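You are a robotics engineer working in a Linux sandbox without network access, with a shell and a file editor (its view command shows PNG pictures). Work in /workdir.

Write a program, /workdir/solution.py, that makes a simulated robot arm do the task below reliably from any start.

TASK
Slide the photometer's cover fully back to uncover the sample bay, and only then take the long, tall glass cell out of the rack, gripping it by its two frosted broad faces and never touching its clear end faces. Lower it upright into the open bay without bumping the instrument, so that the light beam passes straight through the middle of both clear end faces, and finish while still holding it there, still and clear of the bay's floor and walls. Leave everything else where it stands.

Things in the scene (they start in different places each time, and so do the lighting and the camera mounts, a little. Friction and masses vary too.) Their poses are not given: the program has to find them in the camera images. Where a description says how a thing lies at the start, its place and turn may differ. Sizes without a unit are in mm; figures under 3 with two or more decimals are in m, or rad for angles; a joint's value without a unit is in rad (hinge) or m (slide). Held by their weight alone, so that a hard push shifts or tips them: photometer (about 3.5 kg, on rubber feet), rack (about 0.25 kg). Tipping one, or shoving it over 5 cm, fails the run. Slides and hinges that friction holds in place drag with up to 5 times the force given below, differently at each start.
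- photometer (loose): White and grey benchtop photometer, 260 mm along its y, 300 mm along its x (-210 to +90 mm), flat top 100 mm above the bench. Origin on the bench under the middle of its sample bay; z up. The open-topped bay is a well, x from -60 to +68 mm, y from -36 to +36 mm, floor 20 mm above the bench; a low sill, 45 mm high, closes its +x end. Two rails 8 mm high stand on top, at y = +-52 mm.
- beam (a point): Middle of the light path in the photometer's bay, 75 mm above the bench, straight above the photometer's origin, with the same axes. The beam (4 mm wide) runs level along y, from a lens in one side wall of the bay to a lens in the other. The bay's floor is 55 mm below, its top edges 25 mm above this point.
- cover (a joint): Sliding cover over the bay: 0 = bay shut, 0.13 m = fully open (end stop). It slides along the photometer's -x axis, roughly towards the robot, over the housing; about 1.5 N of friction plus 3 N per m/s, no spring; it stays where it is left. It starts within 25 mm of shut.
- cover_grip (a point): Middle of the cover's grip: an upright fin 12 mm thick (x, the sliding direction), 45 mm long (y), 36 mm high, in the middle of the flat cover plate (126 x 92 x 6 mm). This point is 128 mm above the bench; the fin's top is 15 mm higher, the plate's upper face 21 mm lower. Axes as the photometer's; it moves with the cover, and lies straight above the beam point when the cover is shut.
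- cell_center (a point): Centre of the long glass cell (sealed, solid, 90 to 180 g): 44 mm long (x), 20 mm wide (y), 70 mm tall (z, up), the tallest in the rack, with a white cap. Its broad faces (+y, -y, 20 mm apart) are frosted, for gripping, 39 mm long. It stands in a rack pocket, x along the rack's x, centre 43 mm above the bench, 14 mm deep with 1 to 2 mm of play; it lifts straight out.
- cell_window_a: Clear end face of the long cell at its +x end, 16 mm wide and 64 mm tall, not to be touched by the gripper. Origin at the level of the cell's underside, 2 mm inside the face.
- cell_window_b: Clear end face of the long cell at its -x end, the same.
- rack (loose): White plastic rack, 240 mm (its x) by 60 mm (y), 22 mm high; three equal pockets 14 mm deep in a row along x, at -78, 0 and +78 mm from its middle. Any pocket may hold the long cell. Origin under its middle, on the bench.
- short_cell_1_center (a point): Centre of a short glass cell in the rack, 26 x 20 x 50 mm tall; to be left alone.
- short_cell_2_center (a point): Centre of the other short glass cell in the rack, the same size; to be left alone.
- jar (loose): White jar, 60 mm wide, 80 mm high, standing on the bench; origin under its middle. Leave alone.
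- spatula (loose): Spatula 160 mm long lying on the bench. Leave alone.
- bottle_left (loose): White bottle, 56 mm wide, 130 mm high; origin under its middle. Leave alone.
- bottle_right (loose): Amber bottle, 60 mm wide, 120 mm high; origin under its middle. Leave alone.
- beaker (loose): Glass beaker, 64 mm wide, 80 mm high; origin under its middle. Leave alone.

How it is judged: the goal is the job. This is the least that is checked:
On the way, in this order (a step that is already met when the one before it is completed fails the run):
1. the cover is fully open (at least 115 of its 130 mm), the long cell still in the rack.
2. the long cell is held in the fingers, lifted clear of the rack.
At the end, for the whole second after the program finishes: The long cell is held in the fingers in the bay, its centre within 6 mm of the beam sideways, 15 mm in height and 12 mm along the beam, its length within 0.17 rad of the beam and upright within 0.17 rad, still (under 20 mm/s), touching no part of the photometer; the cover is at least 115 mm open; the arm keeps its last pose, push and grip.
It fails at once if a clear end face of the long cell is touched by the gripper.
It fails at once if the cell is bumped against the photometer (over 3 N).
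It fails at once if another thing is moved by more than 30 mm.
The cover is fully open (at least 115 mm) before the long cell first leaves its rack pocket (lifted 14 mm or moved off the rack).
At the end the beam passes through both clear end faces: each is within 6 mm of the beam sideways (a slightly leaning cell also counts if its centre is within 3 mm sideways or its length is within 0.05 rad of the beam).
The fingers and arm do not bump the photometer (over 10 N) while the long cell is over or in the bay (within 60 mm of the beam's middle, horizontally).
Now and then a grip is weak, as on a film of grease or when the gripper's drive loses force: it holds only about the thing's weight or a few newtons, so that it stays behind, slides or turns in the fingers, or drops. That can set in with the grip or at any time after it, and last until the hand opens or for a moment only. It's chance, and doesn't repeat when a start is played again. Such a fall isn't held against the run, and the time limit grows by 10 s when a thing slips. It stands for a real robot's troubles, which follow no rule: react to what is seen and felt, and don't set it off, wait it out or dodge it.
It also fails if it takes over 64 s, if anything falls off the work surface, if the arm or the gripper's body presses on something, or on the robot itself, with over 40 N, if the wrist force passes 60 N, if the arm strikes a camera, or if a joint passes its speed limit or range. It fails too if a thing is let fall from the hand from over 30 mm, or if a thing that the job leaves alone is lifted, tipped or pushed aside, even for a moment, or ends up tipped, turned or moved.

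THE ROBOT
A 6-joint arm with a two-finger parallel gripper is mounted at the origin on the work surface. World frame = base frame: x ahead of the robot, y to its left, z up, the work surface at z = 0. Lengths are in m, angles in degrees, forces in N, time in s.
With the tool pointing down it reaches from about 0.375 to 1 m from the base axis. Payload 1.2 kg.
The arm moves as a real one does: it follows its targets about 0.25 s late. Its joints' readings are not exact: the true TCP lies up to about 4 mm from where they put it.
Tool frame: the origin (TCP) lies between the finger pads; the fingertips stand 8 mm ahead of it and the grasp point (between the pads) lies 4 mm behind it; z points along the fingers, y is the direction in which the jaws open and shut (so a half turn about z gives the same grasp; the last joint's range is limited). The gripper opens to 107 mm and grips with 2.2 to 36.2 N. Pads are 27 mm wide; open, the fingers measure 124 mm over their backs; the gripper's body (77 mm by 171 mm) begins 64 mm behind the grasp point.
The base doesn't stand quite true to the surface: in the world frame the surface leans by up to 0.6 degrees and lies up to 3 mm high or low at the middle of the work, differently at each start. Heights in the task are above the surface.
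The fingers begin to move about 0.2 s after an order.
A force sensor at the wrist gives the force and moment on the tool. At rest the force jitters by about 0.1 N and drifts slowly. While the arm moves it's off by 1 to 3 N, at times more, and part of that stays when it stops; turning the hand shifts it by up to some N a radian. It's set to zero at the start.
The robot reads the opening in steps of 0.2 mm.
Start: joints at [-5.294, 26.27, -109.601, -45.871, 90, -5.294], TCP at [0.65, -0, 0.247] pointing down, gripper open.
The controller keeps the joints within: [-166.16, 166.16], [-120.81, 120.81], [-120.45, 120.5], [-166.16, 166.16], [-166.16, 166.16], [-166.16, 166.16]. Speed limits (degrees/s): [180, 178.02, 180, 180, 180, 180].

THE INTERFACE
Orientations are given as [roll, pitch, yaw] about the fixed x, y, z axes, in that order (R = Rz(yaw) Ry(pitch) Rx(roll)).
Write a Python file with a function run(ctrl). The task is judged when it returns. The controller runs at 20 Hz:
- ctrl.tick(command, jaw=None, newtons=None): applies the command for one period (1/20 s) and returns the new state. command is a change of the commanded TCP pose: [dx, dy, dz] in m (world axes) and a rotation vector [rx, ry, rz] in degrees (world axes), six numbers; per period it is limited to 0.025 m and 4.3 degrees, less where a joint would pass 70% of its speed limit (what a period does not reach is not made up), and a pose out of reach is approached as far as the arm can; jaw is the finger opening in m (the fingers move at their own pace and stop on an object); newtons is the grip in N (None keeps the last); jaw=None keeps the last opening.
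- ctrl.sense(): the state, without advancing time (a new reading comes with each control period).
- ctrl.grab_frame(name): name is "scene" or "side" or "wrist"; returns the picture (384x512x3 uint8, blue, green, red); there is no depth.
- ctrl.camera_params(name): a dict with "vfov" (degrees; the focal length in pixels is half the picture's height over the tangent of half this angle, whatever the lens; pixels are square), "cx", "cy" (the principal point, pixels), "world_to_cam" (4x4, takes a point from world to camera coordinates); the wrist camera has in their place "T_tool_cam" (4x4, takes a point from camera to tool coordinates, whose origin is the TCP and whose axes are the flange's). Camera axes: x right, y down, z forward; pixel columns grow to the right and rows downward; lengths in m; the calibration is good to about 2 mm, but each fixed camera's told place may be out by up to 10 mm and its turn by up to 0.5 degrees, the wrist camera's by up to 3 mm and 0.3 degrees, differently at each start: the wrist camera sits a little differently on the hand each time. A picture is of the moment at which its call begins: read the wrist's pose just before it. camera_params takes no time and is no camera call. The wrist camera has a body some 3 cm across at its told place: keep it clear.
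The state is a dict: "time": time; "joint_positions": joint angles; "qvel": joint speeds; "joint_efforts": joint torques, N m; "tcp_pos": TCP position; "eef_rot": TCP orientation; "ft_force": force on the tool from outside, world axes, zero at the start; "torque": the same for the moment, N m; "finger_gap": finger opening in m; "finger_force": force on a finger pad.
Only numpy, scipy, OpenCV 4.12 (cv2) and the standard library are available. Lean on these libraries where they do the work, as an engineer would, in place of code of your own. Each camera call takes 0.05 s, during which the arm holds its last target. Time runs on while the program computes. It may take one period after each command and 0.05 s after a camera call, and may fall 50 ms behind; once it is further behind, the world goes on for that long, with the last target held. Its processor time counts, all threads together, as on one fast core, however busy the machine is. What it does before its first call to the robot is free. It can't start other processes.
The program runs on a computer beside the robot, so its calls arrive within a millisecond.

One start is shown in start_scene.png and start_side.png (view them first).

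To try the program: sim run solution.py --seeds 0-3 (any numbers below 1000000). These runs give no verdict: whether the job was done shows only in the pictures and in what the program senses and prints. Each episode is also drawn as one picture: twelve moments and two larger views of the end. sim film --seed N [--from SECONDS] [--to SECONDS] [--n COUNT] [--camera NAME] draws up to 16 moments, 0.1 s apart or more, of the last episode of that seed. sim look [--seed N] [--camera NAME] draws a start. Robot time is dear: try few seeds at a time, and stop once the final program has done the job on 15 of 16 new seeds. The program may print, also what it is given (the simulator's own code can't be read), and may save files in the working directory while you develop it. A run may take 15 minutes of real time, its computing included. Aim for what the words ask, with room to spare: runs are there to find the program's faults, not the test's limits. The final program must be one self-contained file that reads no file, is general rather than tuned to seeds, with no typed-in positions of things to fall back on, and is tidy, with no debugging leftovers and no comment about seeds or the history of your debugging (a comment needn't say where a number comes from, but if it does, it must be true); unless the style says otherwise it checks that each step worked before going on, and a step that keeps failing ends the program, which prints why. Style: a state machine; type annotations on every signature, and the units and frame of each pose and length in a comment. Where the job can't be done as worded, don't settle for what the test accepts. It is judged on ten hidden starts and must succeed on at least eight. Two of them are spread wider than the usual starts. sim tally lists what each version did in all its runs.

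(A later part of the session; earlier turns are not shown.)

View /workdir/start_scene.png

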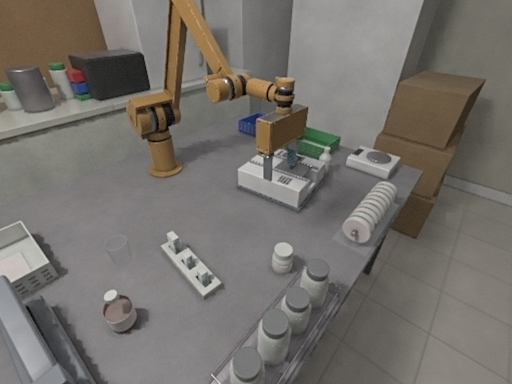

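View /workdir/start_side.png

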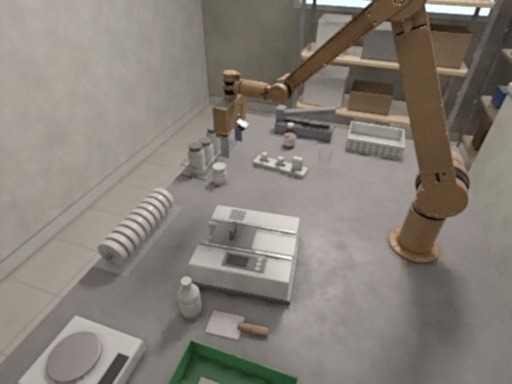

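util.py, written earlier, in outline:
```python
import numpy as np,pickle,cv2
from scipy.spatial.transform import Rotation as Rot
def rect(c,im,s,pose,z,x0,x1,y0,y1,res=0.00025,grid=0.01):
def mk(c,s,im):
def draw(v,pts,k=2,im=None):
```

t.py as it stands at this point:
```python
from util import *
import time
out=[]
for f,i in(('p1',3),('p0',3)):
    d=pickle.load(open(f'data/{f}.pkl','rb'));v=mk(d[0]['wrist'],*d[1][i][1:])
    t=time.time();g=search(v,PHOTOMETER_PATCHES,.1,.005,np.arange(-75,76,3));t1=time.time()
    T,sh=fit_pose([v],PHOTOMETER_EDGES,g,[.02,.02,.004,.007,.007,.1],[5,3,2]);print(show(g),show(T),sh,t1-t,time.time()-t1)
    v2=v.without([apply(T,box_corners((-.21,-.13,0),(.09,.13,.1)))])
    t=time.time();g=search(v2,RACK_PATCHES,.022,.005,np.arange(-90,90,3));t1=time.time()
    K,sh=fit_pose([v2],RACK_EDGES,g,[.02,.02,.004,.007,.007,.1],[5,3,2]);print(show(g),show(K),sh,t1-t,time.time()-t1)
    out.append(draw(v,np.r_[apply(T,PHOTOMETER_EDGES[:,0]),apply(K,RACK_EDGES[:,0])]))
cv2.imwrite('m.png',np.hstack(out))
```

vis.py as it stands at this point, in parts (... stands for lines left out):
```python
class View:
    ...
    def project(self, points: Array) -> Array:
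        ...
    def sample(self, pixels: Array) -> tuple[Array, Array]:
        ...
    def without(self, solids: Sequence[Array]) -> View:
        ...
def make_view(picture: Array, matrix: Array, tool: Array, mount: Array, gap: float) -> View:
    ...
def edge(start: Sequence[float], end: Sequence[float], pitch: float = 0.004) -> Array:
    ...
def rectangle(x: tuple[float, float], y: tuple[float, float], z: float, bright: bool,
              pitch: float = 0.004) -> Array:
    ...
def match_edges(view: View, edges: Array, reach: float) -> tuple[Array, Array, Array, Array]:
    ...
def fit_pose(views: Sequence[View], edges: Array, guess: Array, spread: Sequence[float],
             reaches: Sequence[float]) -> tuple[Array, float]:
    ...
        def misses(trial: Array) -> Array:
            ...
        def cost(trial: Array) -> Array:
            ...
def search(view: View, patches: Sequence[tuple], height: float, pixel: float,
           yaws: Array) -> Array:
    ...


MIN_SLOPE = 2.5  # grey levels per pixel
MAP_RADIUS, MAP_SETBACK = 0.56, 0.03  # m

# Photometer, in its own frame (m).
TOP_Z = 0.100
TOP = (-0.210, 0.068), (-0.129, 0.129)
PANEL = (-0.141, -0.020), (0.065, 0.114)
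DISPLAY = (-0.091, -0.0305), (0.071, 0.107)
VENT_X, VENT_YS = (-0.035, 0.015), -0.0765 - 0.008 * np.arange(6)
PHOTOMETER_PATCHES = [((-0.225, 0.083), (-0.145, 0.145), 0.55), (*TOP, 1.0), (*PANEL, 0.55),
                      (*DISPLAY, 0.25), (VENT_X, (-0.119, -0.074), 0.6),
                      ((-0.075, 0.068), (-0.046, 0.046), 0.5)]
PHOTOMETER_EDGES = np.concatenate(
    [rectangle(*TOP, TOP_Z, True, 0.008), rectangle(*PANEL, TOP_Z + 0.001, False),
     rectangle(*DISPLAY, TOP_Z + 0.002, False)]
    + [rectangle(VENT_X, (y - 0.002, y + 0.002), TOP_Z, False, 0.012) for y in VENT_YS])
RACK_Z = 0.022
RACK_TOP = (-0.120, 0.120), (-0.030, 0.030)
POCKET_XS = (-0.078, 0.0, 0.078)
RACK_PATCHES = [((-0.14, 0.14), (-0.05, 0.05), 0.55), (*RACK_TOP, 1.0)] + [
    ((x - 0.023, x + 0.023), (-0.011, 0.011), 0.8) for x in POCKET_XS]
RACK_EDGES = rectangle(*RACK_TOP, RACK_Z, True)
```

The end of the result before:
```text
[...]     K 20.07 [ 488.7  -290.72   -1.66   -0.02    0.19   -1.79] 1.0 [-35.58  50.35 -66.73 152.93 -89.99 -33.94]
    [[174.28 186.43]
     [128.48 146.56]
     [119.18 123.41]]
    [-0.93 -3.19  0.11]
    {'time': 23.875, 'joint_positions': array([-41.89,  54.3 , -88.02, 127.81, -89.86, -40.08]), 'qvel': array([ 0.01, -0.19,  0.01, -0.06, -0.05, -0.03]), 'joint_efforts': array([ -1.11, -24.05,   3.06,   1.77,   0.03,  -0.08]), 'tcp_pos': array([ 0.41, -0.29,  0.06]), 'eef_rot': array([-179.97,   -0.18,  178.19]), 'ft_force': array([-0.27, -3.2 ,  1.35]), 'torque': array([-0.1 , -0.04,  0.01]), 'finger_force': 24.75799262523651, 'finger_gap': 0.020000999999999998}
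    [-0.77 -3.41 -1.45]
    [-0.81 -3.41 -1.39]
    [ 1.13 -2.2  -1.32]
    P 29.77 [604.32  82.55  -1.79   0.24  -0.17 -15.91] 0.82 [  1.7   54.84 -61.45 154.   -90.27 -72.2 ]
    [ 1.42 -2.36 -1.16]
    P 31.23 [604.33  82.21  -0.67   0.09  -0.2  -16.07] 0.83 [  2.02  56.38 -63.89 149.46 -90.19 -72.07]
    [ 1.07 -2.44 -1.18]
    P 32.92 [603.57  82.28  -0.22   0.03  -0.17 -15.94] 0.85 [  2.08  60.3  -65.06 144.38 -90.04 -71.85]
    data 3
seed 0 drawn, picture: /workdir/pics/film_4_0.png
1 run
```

```bash
cd /workdir; python3 -c "
from util import *
P,sh,log=pickle.load(open('data/p3.pkl','rb'))
im=[s[2] for s in sh];print(len(im));im+=[im[0]*0]*(-len(im)%4)
cv2.imwrite('m.png',np.vstack([np.hstack(im[i:i+4]) for i in range(0,len(im),4)]))
cv2.imwrite('m2.png',np.vstack([np.hstack([cv2.resize(im[i][130:345,170:340],None,fx=3.6,fy=3.6,interpolation=cv2.INTER_CUBIC) for i in r]) for r in ((6,7,8),(10,11,13))]))
print(P['wrist'])
"
```

View /workdir/m.png

View /workdir/m2.png

```text
16
{'vfov': 71.03806338771341, 'cx': 259.0364379088975, 'cy': 190.85932122229732, 'T_tool_cam': array([[-0.0001, -0.954 , -0.2999,  0.0838],
       [ 1.    ,  0.0001, -0.0009,  0.007 ],
       [ 0.0009, -0.2999,  0.954 , -0.1488],
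       [ 0.    ,  0.    ,  0.    ,  1.    ]])}
```

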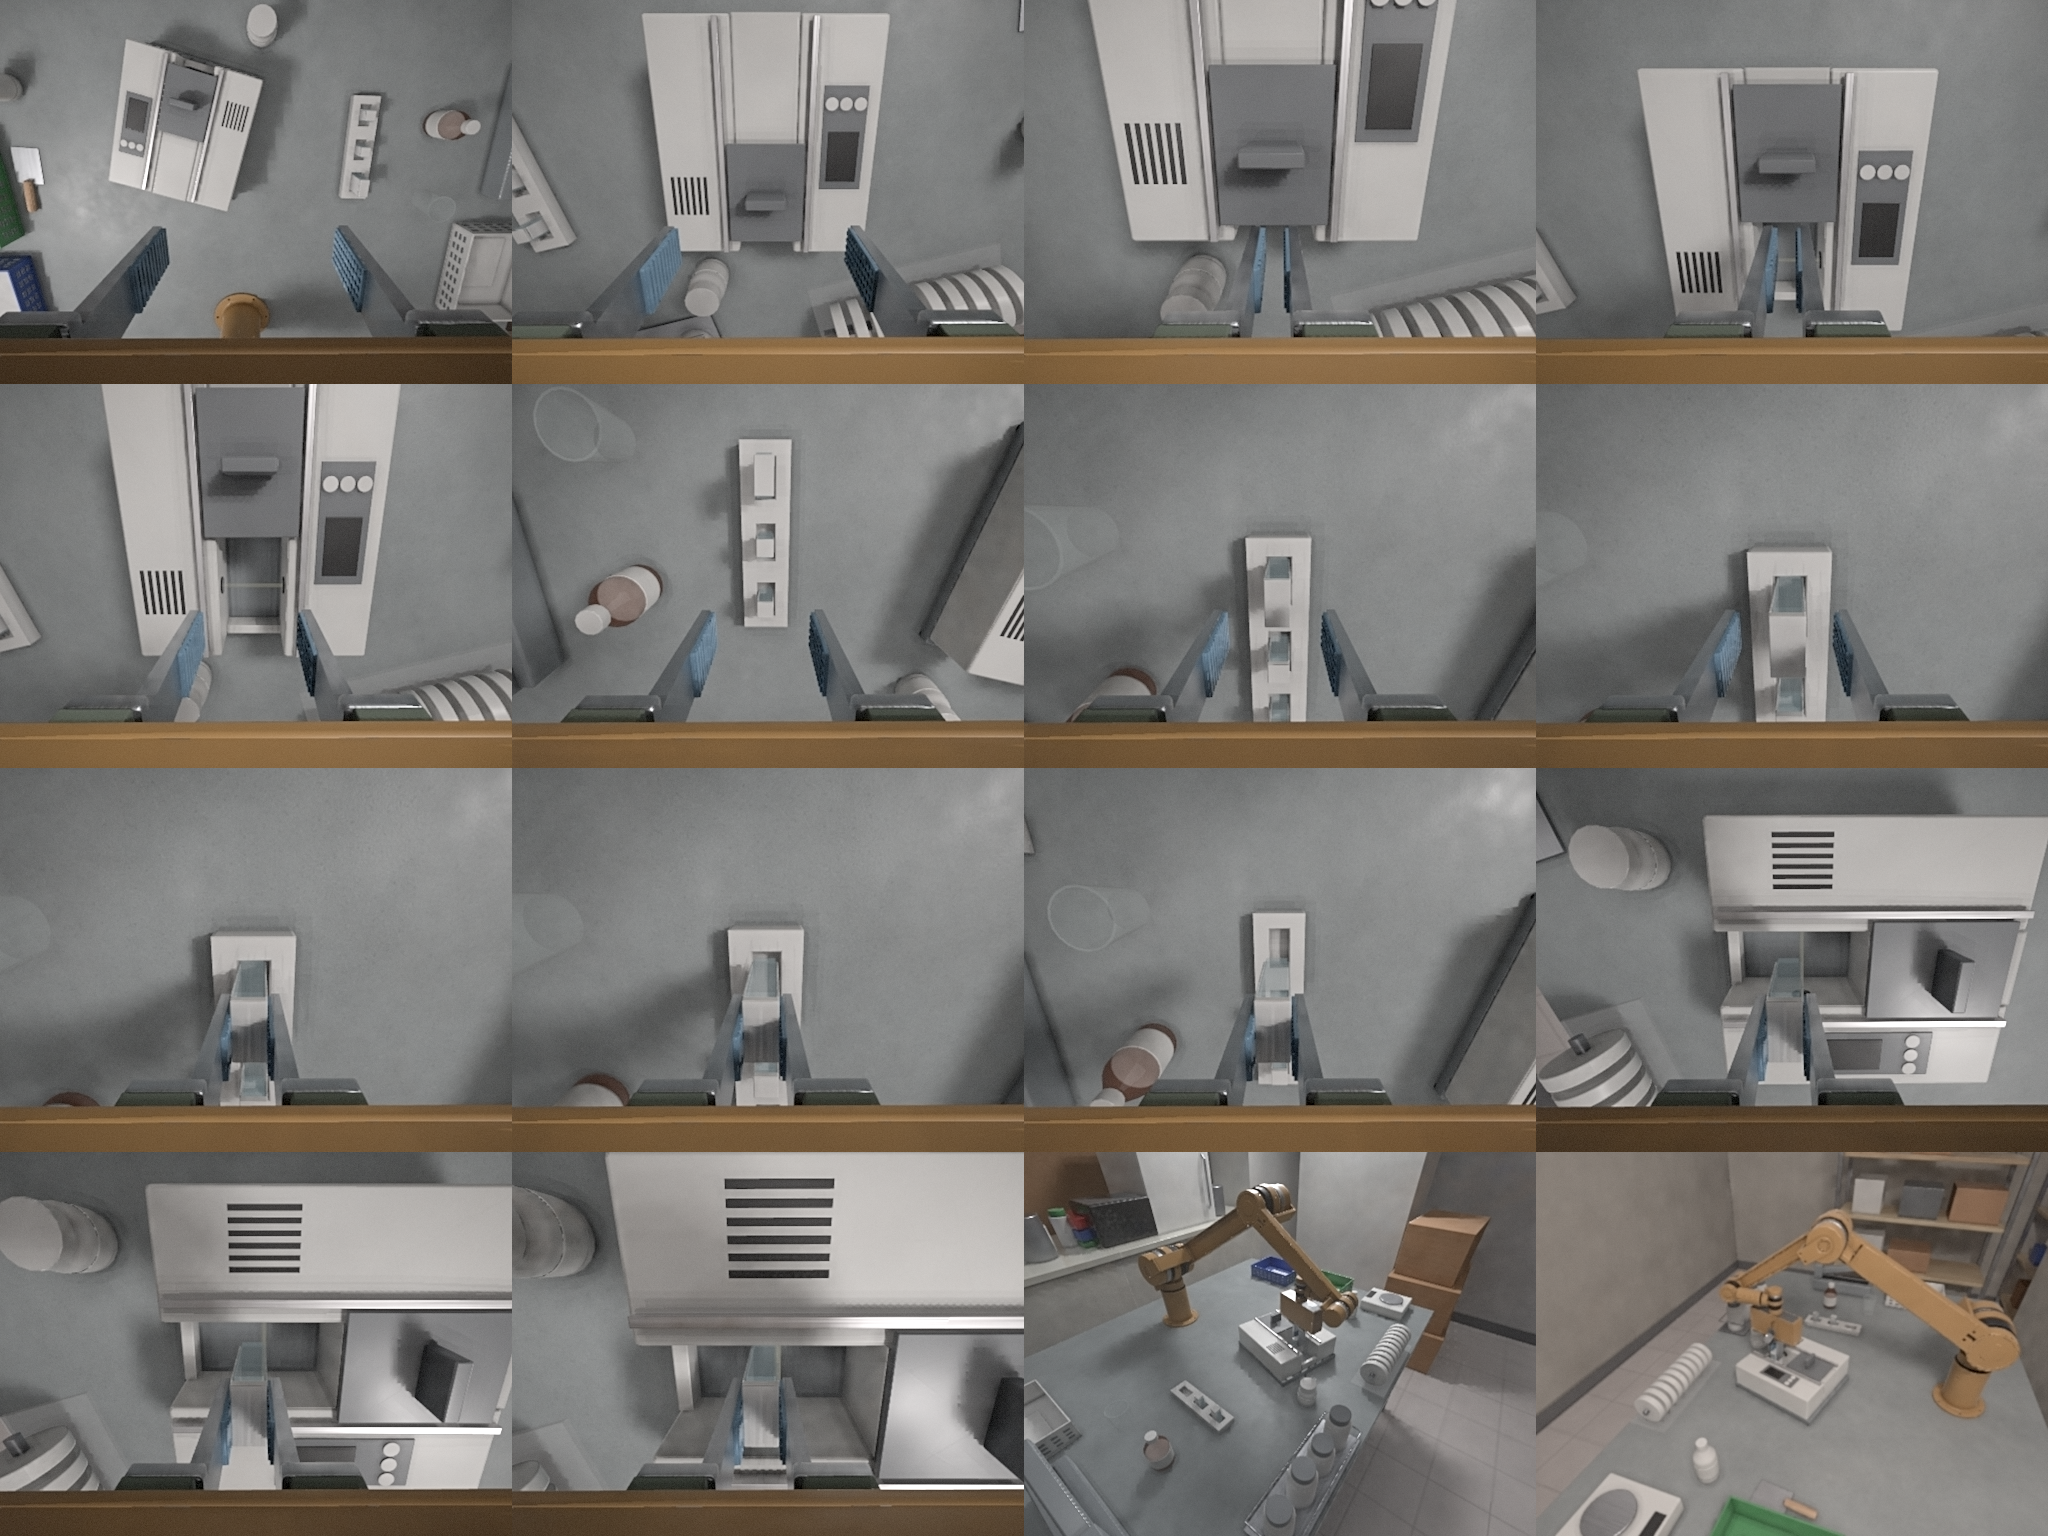

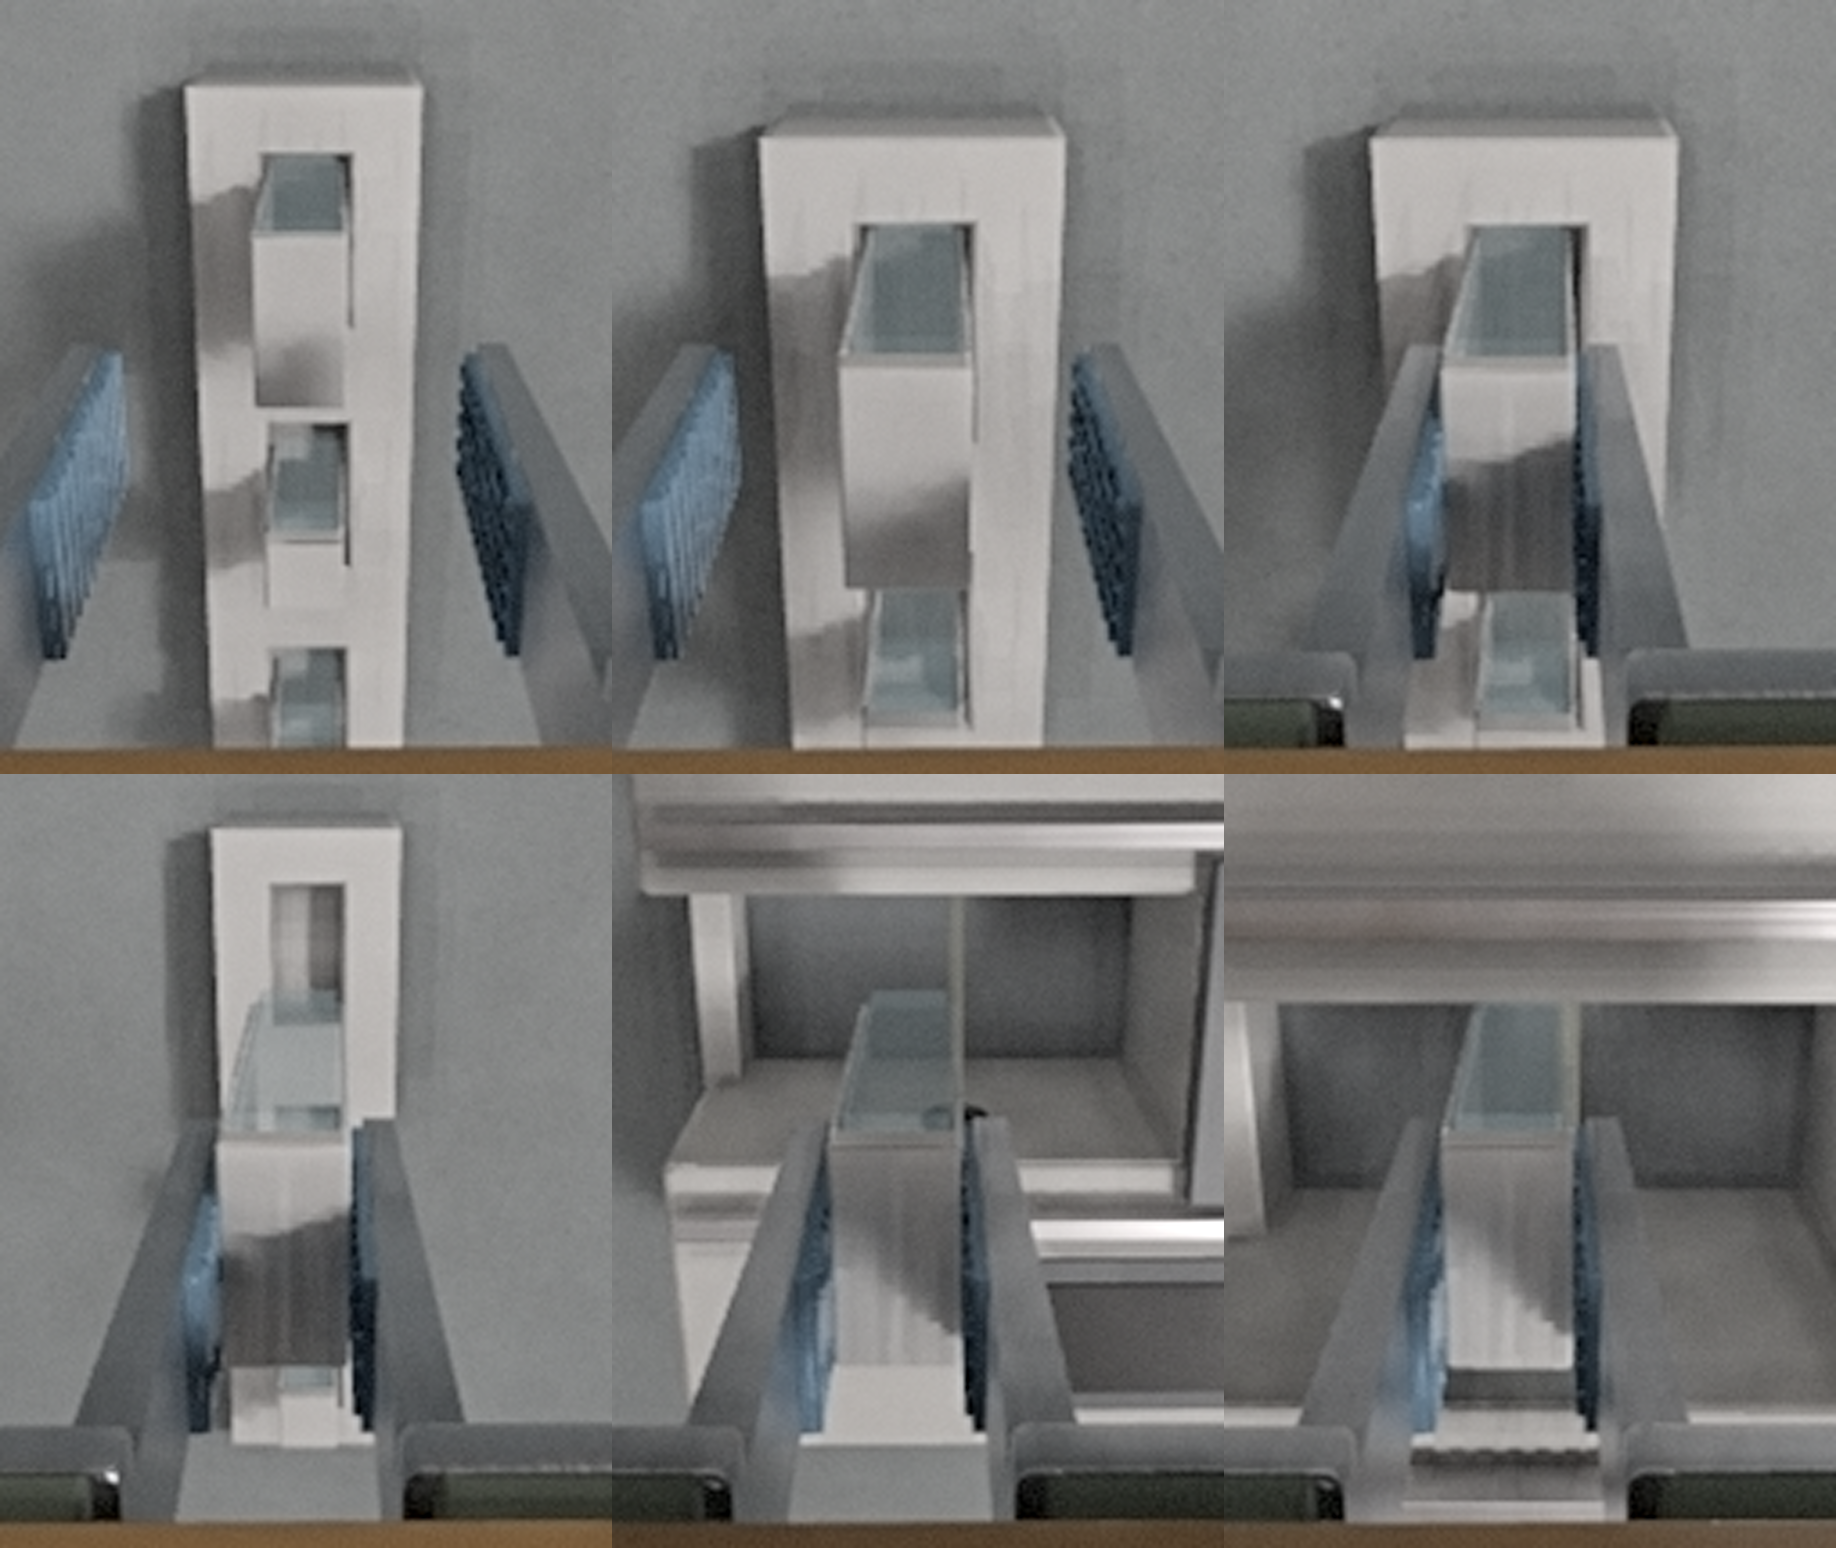

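```bash
cd /workdir; cat > t.py <<'E'
from util import *
P,sh,log=pickle.load(open('data/p3.pkl','rb'));c=P['wrist']
G=frame((.605,.081,0),'z',-16)
out=[]
for i,z in((2,.107),(3,.107),(4,.075),(4,.1)):
    v=mk(c,*sh[i][1:]);T,s=fit_pose([v],PHOTOMETER_EDGES,G,[.01,.01,.004,.007,.007,.03],[8,4,2]);print(show(T),s)
    X,Y=np.meshgrid(np.arange(-.225,.1,.00025),np.arange(.05,-.05,-.00025))
    px=v.project(apply(T,np.stack([X,Y,X*0+z],-1))).astype('f4')
    o=cv2.remap(sh[i][2],px[...,0],px[...,1],cv2.INTER_CUBIC)
    for x in (-.21,-.193,-.067,-.06,0,.068): cv2.line(o,(int((x+.225)/.00025),100),(int((x+.225)/.00025),300),(0,0,255),1)
    out.append(o)
cv2.imwrite('m.png',np.vstack(out))
def ch(im):
    f=im.astype('f4');return np.clip(128+400*(f[...,0]-f[...,2])/(f.sum(2)/3+30),0,255).astype('u1')
cv2.imwrite('m2.png',np.vstack([np.hstack([cv2.resize(ch(sh[i][2])[150:345,110:400],None,fx=2.3,fy=2.3,interpolation=cv2.INTER_CUBIC) for i in r]) for r in ((0,1,5),(7,8,9),(10,11,13))]))
for s in log[130:150]:print(s['time'],s['joint_positions'],s['qvel'])
E
python3 t.py
```

View /workdir/m.png

View /workdir/m2.png

```text
[605.88  80.48  -0.2    0.18   0.28 -16.03] 0.8014981273408239
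[606.18  81.5    0.12   0.17   0.22 -16.04] 0.7608695652173914
[606.58  79.83  -1.57  -0.02   0.09 -16.04] 0.7762237762237763
[606.58  79.83  -1.57  -0.02   0.09 -16.04] 0.7762237762237763
6.775 [  2.8109  46.4821 -64.6868 158.0473 -89.3784  18.6319] [ 0.3885  1.4961  0.9777  4.5018 -4.772   0.8114]
6.825 [  2.8296  46.5442 -64.6458 158.2358 -89.5755  18.6678] [ 0.272   1.1336  0.6479  3.1684 -3.1764  0.5854]
6.875 [  2.8434  46.5897 -64.6181 158.3659 -89.7118  18.693 ] [ 0.1565  0.9308  0.5164  2.2318 -2.2944  0.4142]
6.925 [  2.8537  46.6269 -64.5998 158.4549 -89.8055  18.7102] [ 0.174   0.6455  0.4358  1.4894 -1.6467  0.1789]
6.975 [  2.8614  46.6588 -64.588  158.5161 -89.8695  18.7222] [ 0.1163  0.6837  0.0276  0.972  -1.0122  0.1113]
7.025 [  2.8672  46.6868 -64.5802 158.5579 -89.913   18.7303] [ 0.1491  0.5969  0.1166  0.7974 -0.7392  0.202 ]
7.075 [  2.8718  46.7101 -64.5748 158.5863 -89.9423  18.7359] [-0.0541  0.5444  0.0936  0.6004 -0.475   0.1229]
7.125 [  2.8752  46.7292 -64.5712 158.606  -89.9624  18.7399] [ 0.0965  0.2816  0.0236  0.3216 -0.3387 -0.025 ]
7.225 [  2.88    46.7553 -64.5667 158.6286 -89.9846  18.7444] [-0.0004  0.1542 -0.0242  0.2466 -0.0544  0.1425]
7.275 [  2.8817  46.7639 -64.5655 158.635  -89.9905  18.7456] [ 0.0703  0.2493  0.0621  0.1552 -0.0941 -0.0237]
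7.325 [  2.8828  46.7702 -64.5646 158.6393 -89.9944  18.7465] [-0.051   0.0504  0.0564  0.0427 -0.0835 -0.0495]
7.375 [  2.8837  46.7754 -64.5629 158.6425 -89.9972  18.7468] [-0.1097  0.1345  0.1804  0.1381 -0.1111 -0.0404]
7.425 [  2.8838  46.785  -64.5538 158.6445 -89.9989  18.7468] [-0.0147  0.3078  0.4067  0.2735 -0.0292  0.0633]
7.475 [  2.8838  46.8138 -64.5197 158.6452 -90.0003  18.7468] [ 0.054   1.0376  1.1701 -0.1223 -0.0441  0.0279]
7.525 [  2.8839  46.8931 -64.43   158.6457 -90.0013  18.7467] [-0.035   2.4908  2.5297 -0.1153 -0.0458  0.1572]
7.575 [  2.8787  47.067  -64.2448 158.6464 -90.0048  18.7249] [-0.3567  4.7634  4.8182  0.1783 -0.0146 -0.8167]
7.625 [  2.8428  47.3873 -63.9243 158.647  -90.0072  18.6666] [-1.0738  8.3013  8.0667  0.1727 -0.0893 -1.3462]
7.675 [  2.7667  47.9006 -63.4366 158.6175 -90.0091  18.5835] [-2.0824 12.5707 11.4908 -1.1849 -0.0899 -1.9054]
7.725 [  2.65    48.6354 -62.7673 158.5399 -90.0115  18.4724] [-2.5128 17.0618 15.2045 -1.7122 -0.1171 -2.324 ]
7.775 [  2.4977  49.592  -61.9241 158.4499 -90.0144  18.3373] [-3.3144 21.1    18.446  -1.8047  0.0254 -2.8772]
```

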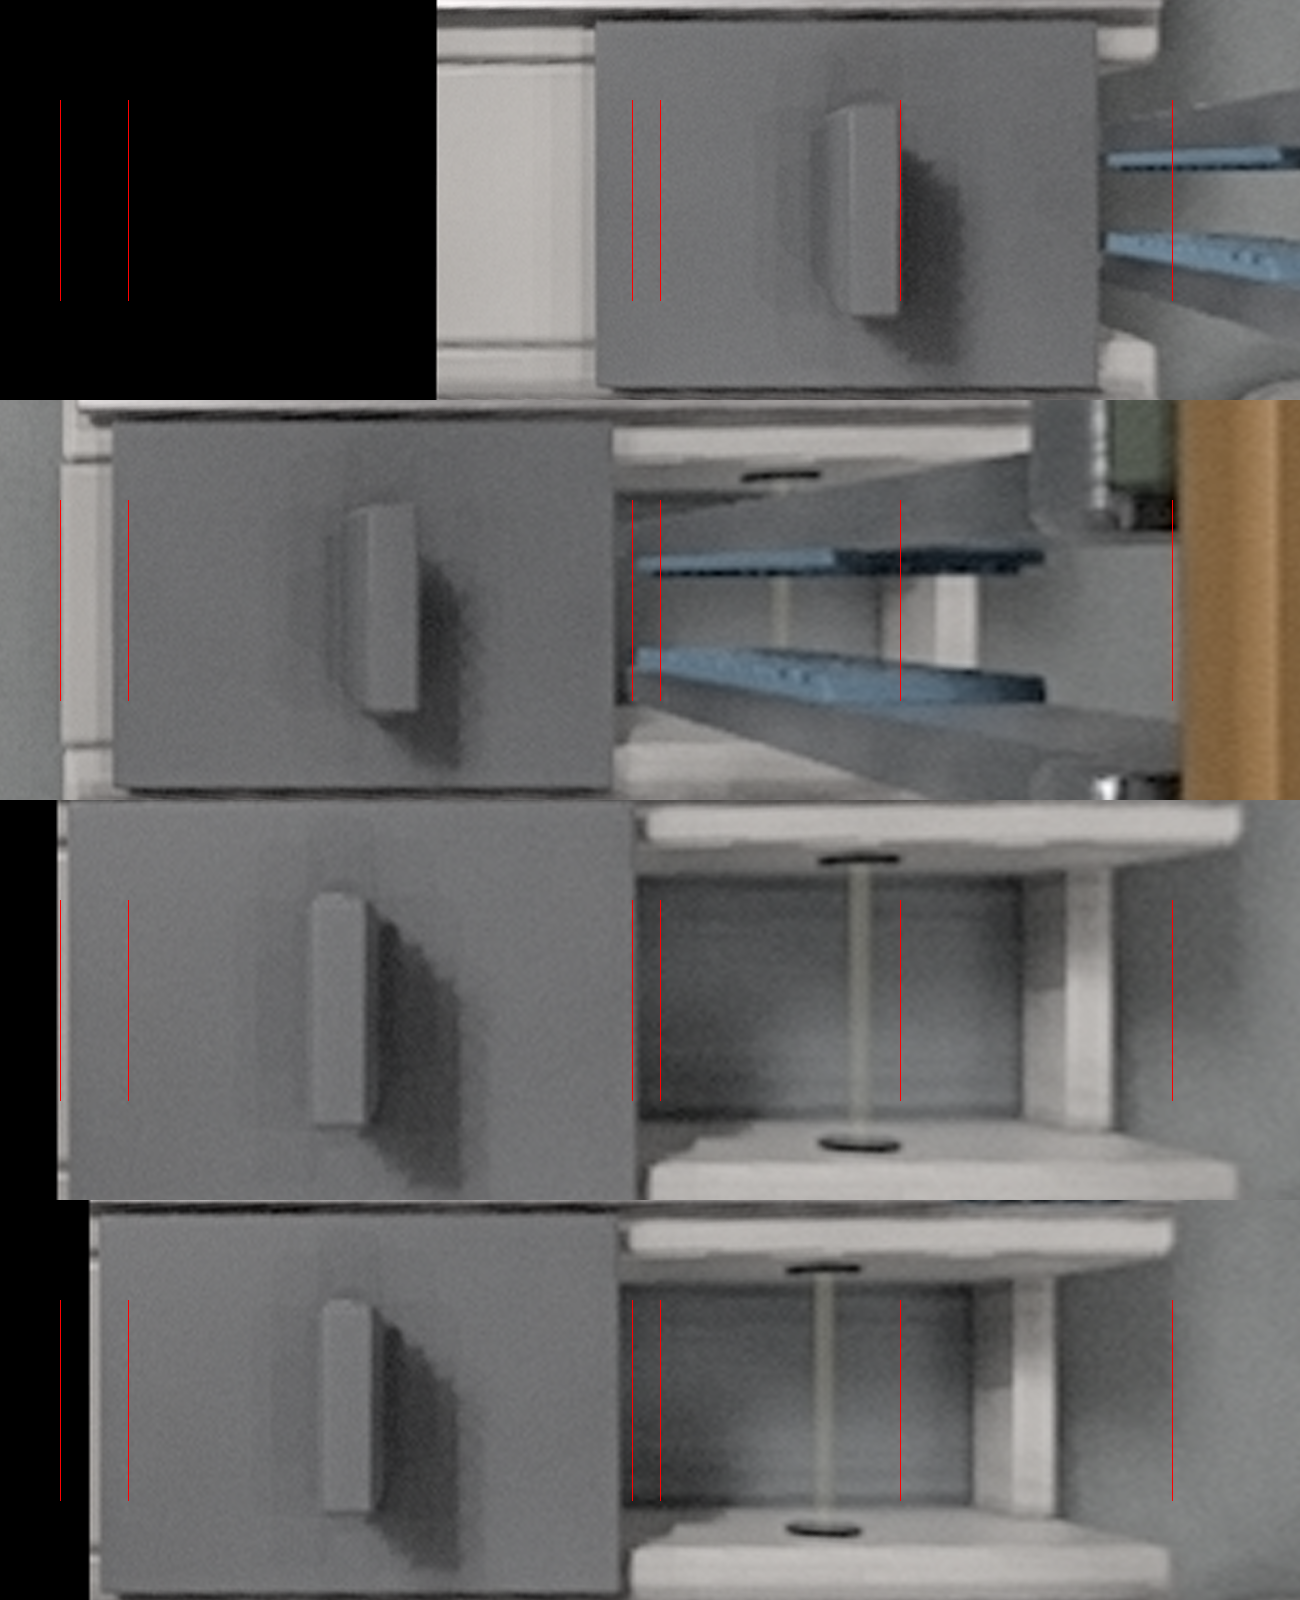

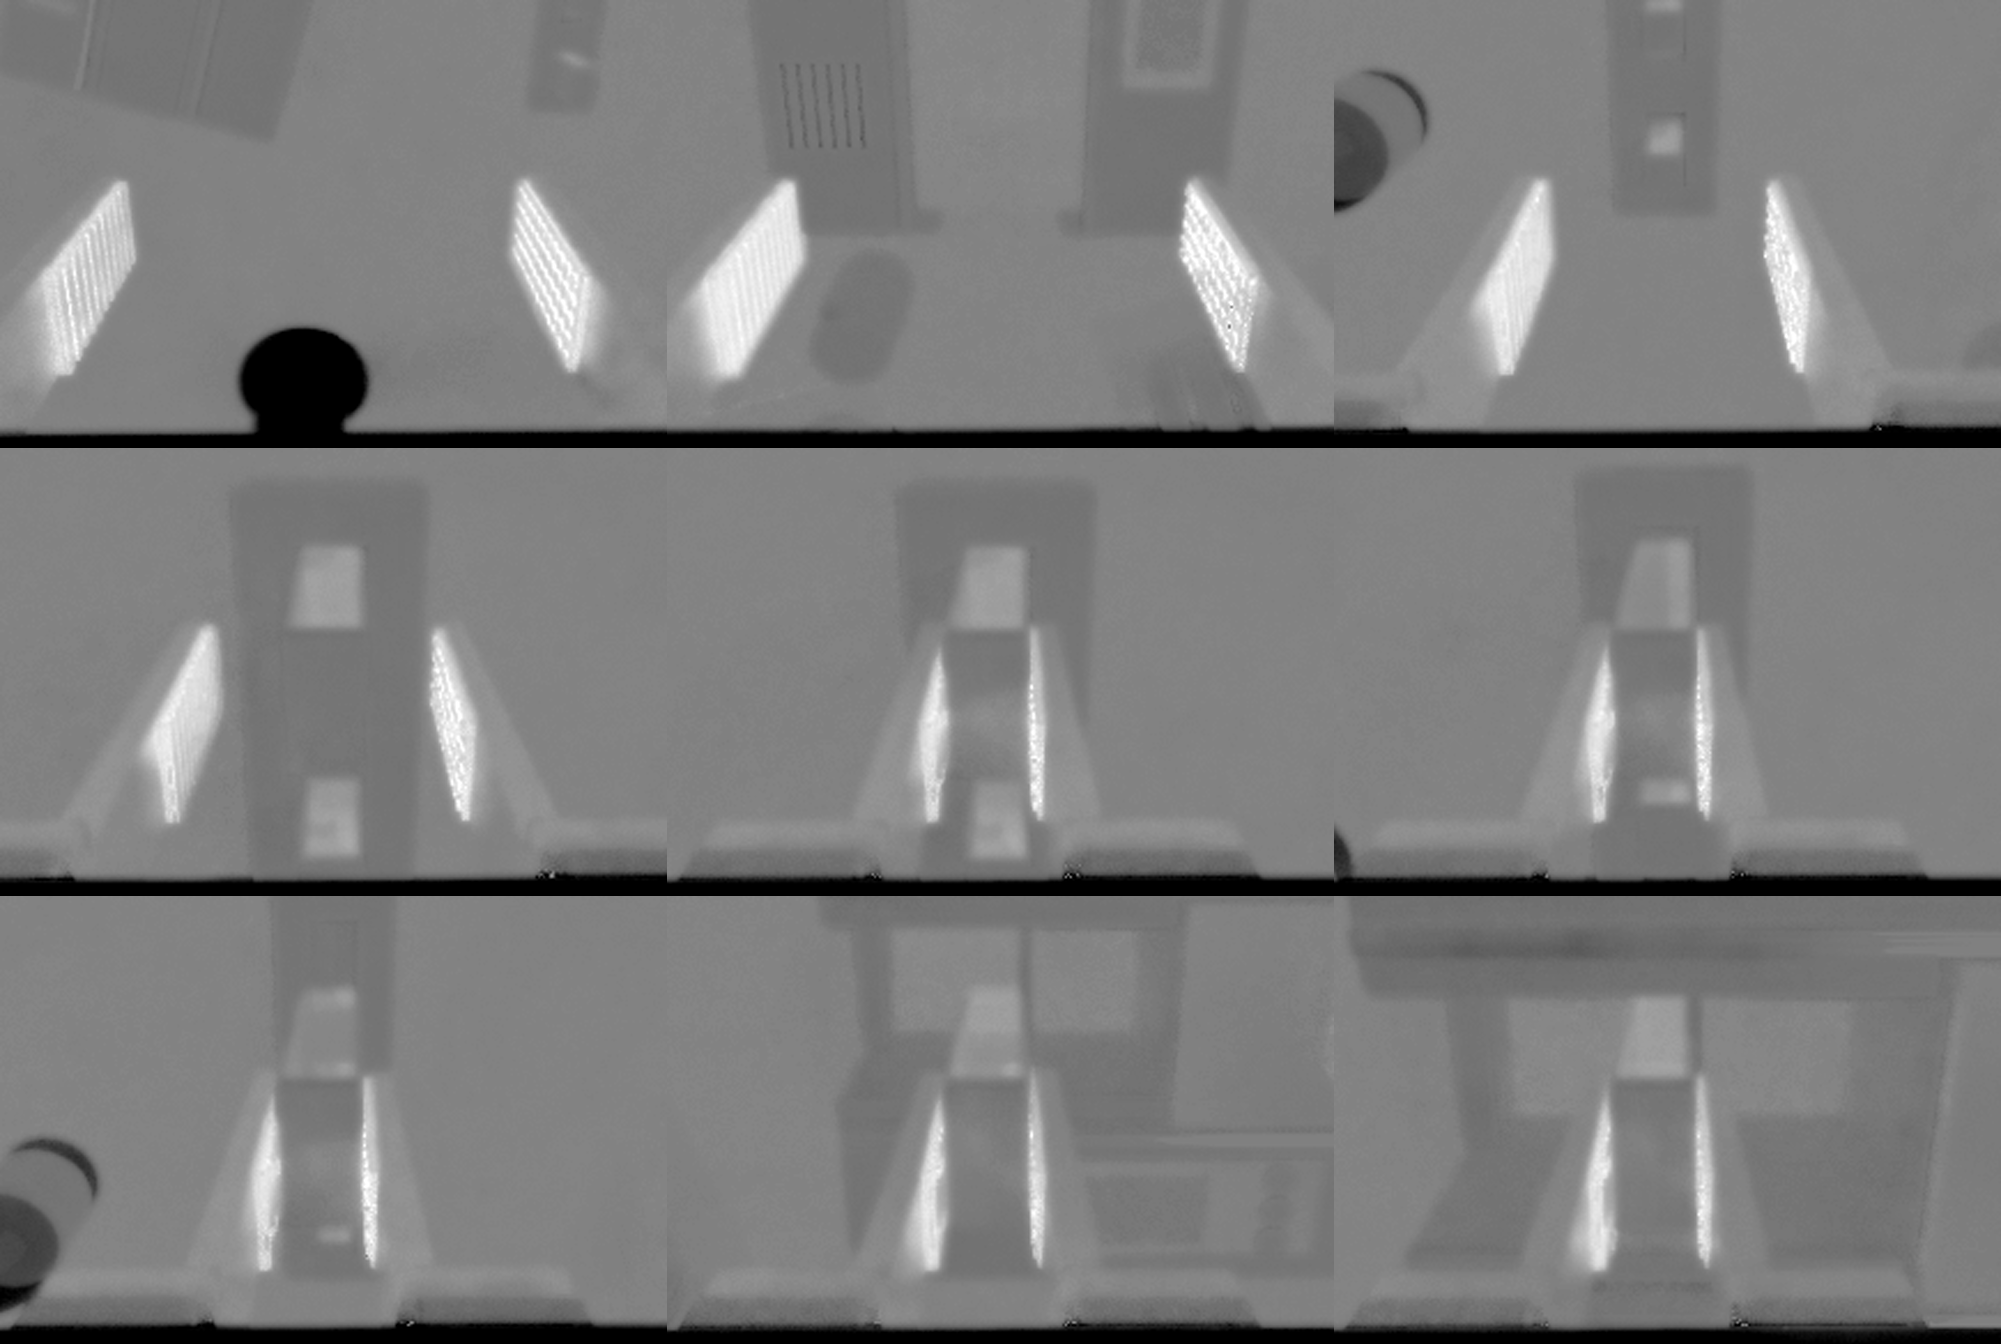

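```bash
cd /workdir; python3 - <<'E'
s=open('vis.py').read()
s=s.replace("TOP = (-0.210, 0.068), (-0.129, 0.129)","TOP = (-0.200, 0.078), (-0.129, 0.129)").replace("(-0.141, -0.020), (0.065, 0.114)","(-0.130, -0.010), (0.065, 0.114)").replace("(-0.091, -0.0305)","(-0.080, -0.020)").replace("(-0.035, 0.015)","(-0.025, 0.025)").replace("((-0.225, 0.083),","((-0.215, 0.093),")
open('vis.py','w').write(s)
E
cat > t.py <<'E'
from util import *
P,sh,log=pickle.load(open('data/p3.pkl','rb'));c=P['wrist']
G=frame((.5955,.084,0),'z',-16)
rects={'top':(*TOP,.1,True),'panel':(*PANEL,.101,False),'disp':(*DISPLAY,.102,False)}
for k,y in enumerate(VENT_YS): rects[f'v{k}']=(VENT_X,(y-.002,y+.002),.1,False)
tab={}
for i in (1,2,3,4,11,12,13):
    v=mk(c,*sh[i][1:]);T,s=fit_pose([v],PHOTOMETER_EDGES,G,[.01,.01,.004,.007,.007,.03],[8,4,2]);print(show(T),s)
    for n,(x,y,z,b) in rects.items():
        cs=[(x[0],y[0],z),(x[1],y[0],z),(x[1],y[1],z),(x[0],y[1],z)]
        for j,nm in enumerate(['x0','y0','x1','y1']):
            e=edge(cs[j-1],cs[j]) if b else edge(cs[j],cs[j-1])
            px,l,seen,f=match_edges(v,apply(T,e),3)
            val=np.nan
            if f.sum()>2:
                C=np.linalg.inv(T)@v.camera;r=np.c_[px[f],np.ones(f.sum())]@np.linalg.inv(v.matrix).T@C[:3,:3].T
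                q=C[:3,3]+r*((z-C[2,3])/r[:,2:]);val=np.median(q[:,j%2])*1000
            tab.setdefault(n+nm,[]).append(val)
for k,x in tab.items():print(k,np.round(x,1))
# pads
def ch(im):
    f=im.astype('f4');return 400*(f[...,0]-f[...,2])/(f.sum(2)/3+30)
out=[]
for i in (0,5,9):
    s=sh[i][1];v=mk(c,s,sh[i][2]);g=s['finger_gap']/2
    for sd in (1,-1):
        X,Z=np.meshgrid(np.arange(-.03,.03,.0001),np.arange(-.045,.02,.0001))
        px=v.project(apply(v.tool,np.stack([X,X*0+sd*g,Z],-1))).astype('f4')
        o=cv2.remap(sh[i][2],px[...,0],px[...,1],cv2.INTER_CUBIC);cv2.rectangle(o,(165,150),(435,530),(0,0,255));out.append(o)
cv2.imwrite('m.png',np.vstack([np.hstack(out[:2]),np.hstack(out[2:4])]))
E
python3 t.py
```

View /workdir/m.png

```text
[596.87  83.01  -0.89   0.     0.03 -15.86] 0.9492537313432836
[596.2   83.62   0.18   0.41   0.2  -15.85] 0.797752808988764
[596.8   84.27   0.38   0.15  -0.03 -15.94] 0.7898550724637681
[596.84  82.9   -1.19   0.09  -0.01 -15.91] 0.7797202797202797
[594.74  85.25  -1.68   0.2   -0.28 -15.84] 0.7641921397379913
[594.51  84.74  -0.85  -0.08  -0.06 -16.13] 0.8410596026490066
[593.72  84.96  -0.32  -0.05  -0.03 -15.95] 0.8543689320388349
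topx0 [-199.9    nan -200.     nan -200.3 -200.     nan]
topy0 [-129.1 -129.  -129.  -129.1 -129.1 -129.     nan]
topx1 [77.8 77.8  nan 77.6 78.8 77.3 77.6]
topy1 [128.5 127.  127.5 128.7 128.7   nan   nan]
panelx0 [-130.1    nan -130.1 -130.4 -131.7    nan    nan]
panely0 [64.5 63.7 63.9 64.8 64.8  nan  nan]
panelx1 [ -9.9 -10.  -10.   -9.9   nan   nan   nan]
panely1 [114.7 114.1 114.1 115.3   nan   nan   nan]
dispx0 [-79.9 -80.1 -79.1 -79.9 -81.    nan   nan]
dispy0 [71.6 71.  71.  72.  72.1  nan  nan]
dispx1 [-20.1 -19.9 -19.9 -19.6   nan   nan   nan]
dispy1 [107.7 107.3 107.2 108.3   nan   nan   nan]
v0x0 [-24.8 -25.  -25.  -25.  -25.  -25.  -25.1]
v0y0 [-78.1 -78.4 -78.2 -78.  -78.  -78.2 -78.4]
v0x1 [25.1 25.   nan  nan 25.2 24.9 25.1]
v0y1 [-74.6 -74.4 -74.5 -74.4 -74.3 -74.5 -74.5]
v1x0 [-24.7 -24.8 -24.9 -24.9 -24.8 -25.1 -24.9]
v1y0 [-86.  -86.3 -86.  -86.  -86.  -86.  -86.3]
v1x1 [24.4 25.   nan  nan 25.1 24.9 24.9]
v1y1 [-82.7 -82.5 -82.6 -82.6 -82.5 -82.7 -82.7]
v2x0 [-24.8 -24.8 -24.8 -24.9 -25.1 -24.9 -25.1]
v2y0 [-94.1 -94.5 -94.2 -94.1 -94.1 -94.4 -94.5]
v2x1 [25.  25.   nan  nan 24.9 24.8 25. ]
v2y1 [-90.6 -90.5 -90.5 -90.5 -90.6 -90.5 -90.6]
v3x0 [-24.7 -24.8 -24.5 -24.7 -24.9 -24.9 -24.8]
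v3y0 [-102.  -102.4 -102.1 -102.  -102.2 -102.1 -102.4]
v3x1 [24.6 25.   nan 24.9 24.8 24.7 24.9]
v3y1 [-98.8 -98.7 -98.7 -98.7 -98.9 -98.7 -98.7]
v4x0 [-24.8 -24.8 -24.9 -24.9 -24.8 -24.7 -25. ]
v4y0 [-110.1 -110.5 -110.2 -110.2 -110.4 -110.3 -110.5]
v4x1 [24.7 25.   nan 24.9 25.1 25.  25. ]
v4y1 [-106.8 -106.6 -106.6 -106.7 -106.7 -106.8 -106.5]
v5x0 [-24.8 -24.8 -24.8 -25.  -25.1 -24.9 -25.1]
v5y0 [-118.2 -118.7 -118.3 -118.3 -118.6 -118.5 -118.6]
v5x1 [nan 25. nan 25. 25. 25. 25.]
v5y1 [-114.7 -114.6 -114.6 -114.6 -114.8 -114.6 -114.5]
```

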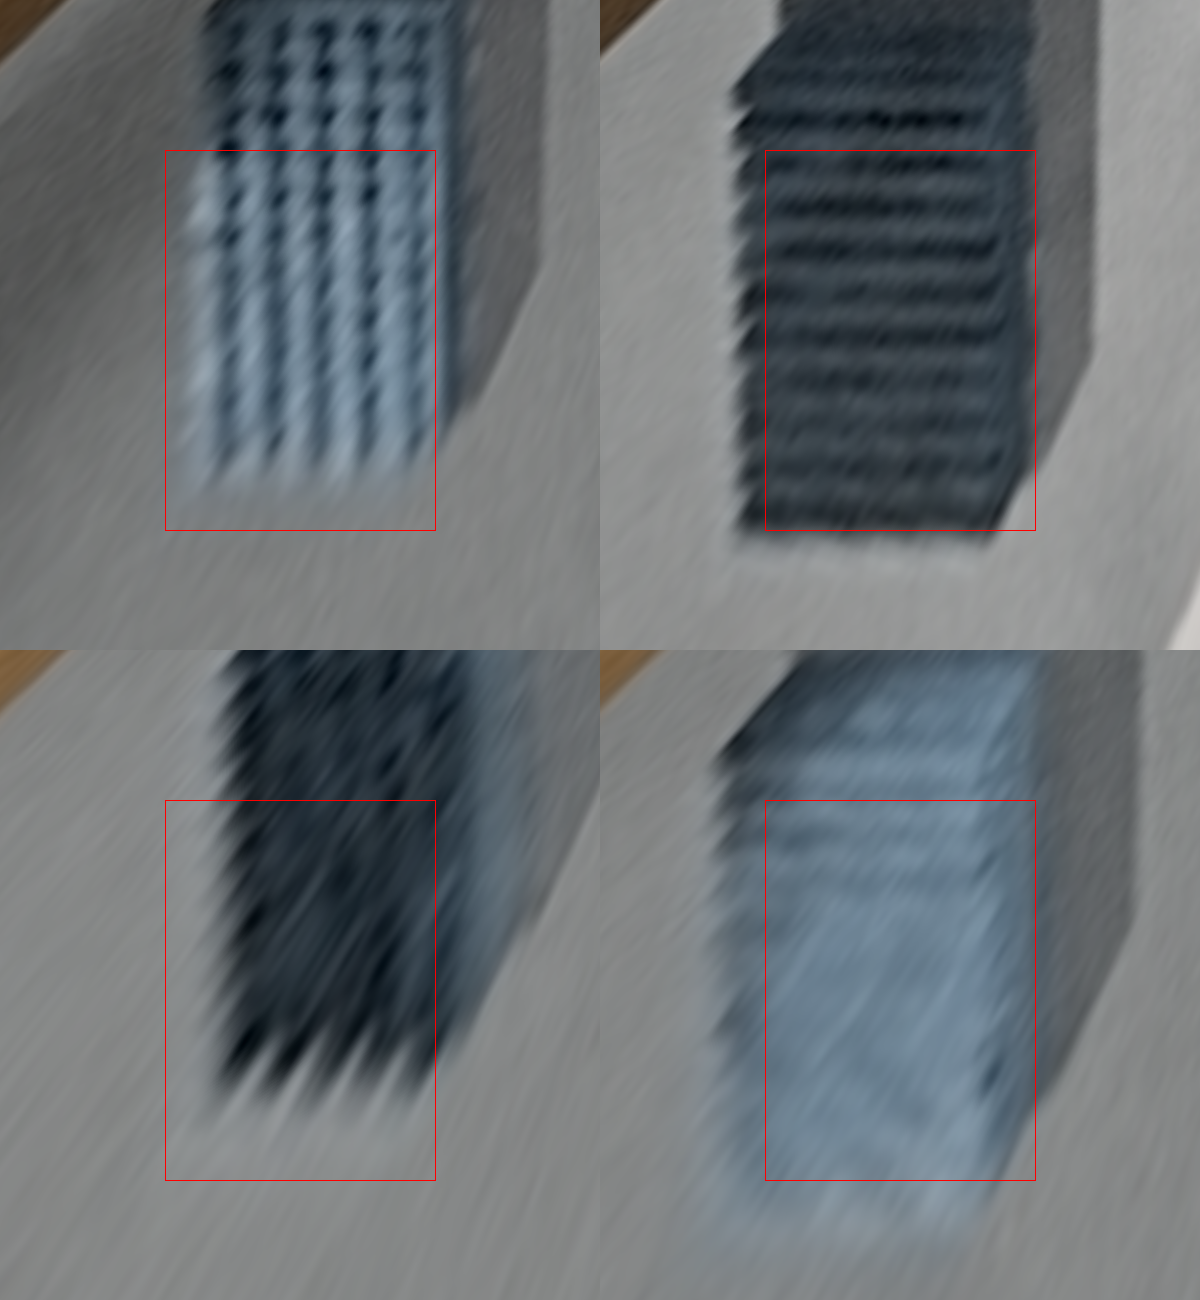

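```bash
cd /workdir; cat > t.py <<'E'
from util import *
P,sh,log=pickle.load(open('data/p3.pkl','rb'));c=P['wrist']
def ch(im):
    f=im.astype('f4');return 400*(f[...,0]-f[...,2])/(f.sum(2)/3+30)
out=[]
for i in (7,8,9,10,11,13):
    s=sh[i][1];v=mk(c,s,sh[i][2])
    C=v.tool@frame((0,0,.015),'x',180)
    Y,Z=np.meshgrid(np.arange(-.015,.015,.0001),np.arange(.05,-.05,-.0001))
    px=v.project(apply(C,np.stack([Y*0+.022,Y,Z],-1))).astype('f4')
    o=cv2.remap(sh[i][2],px[...,0],px[...,1],cv2.INTER_CUBIC);o2=cv2.remap(np.clip(ch(sh[i][2])*2+128,0,255).astype('u1'),px[...,0],px[...,1],cv2.INTER_CUBIC)
    o2=cv2.cvtColor(o2,cv2.COLOR_GRAY2BGR)
    for q in o,o2: cv2.rectangle(q,(50,150),(250,850),(0,0,255))
    out+=[o,o2] if i in(7,9) else [o2]
cv2.imwrite('m.png',cv2.resize(np.hstack(out),None,fx=.7,fy=.7))
E
python3 t.py
```

View /workdir/m.png

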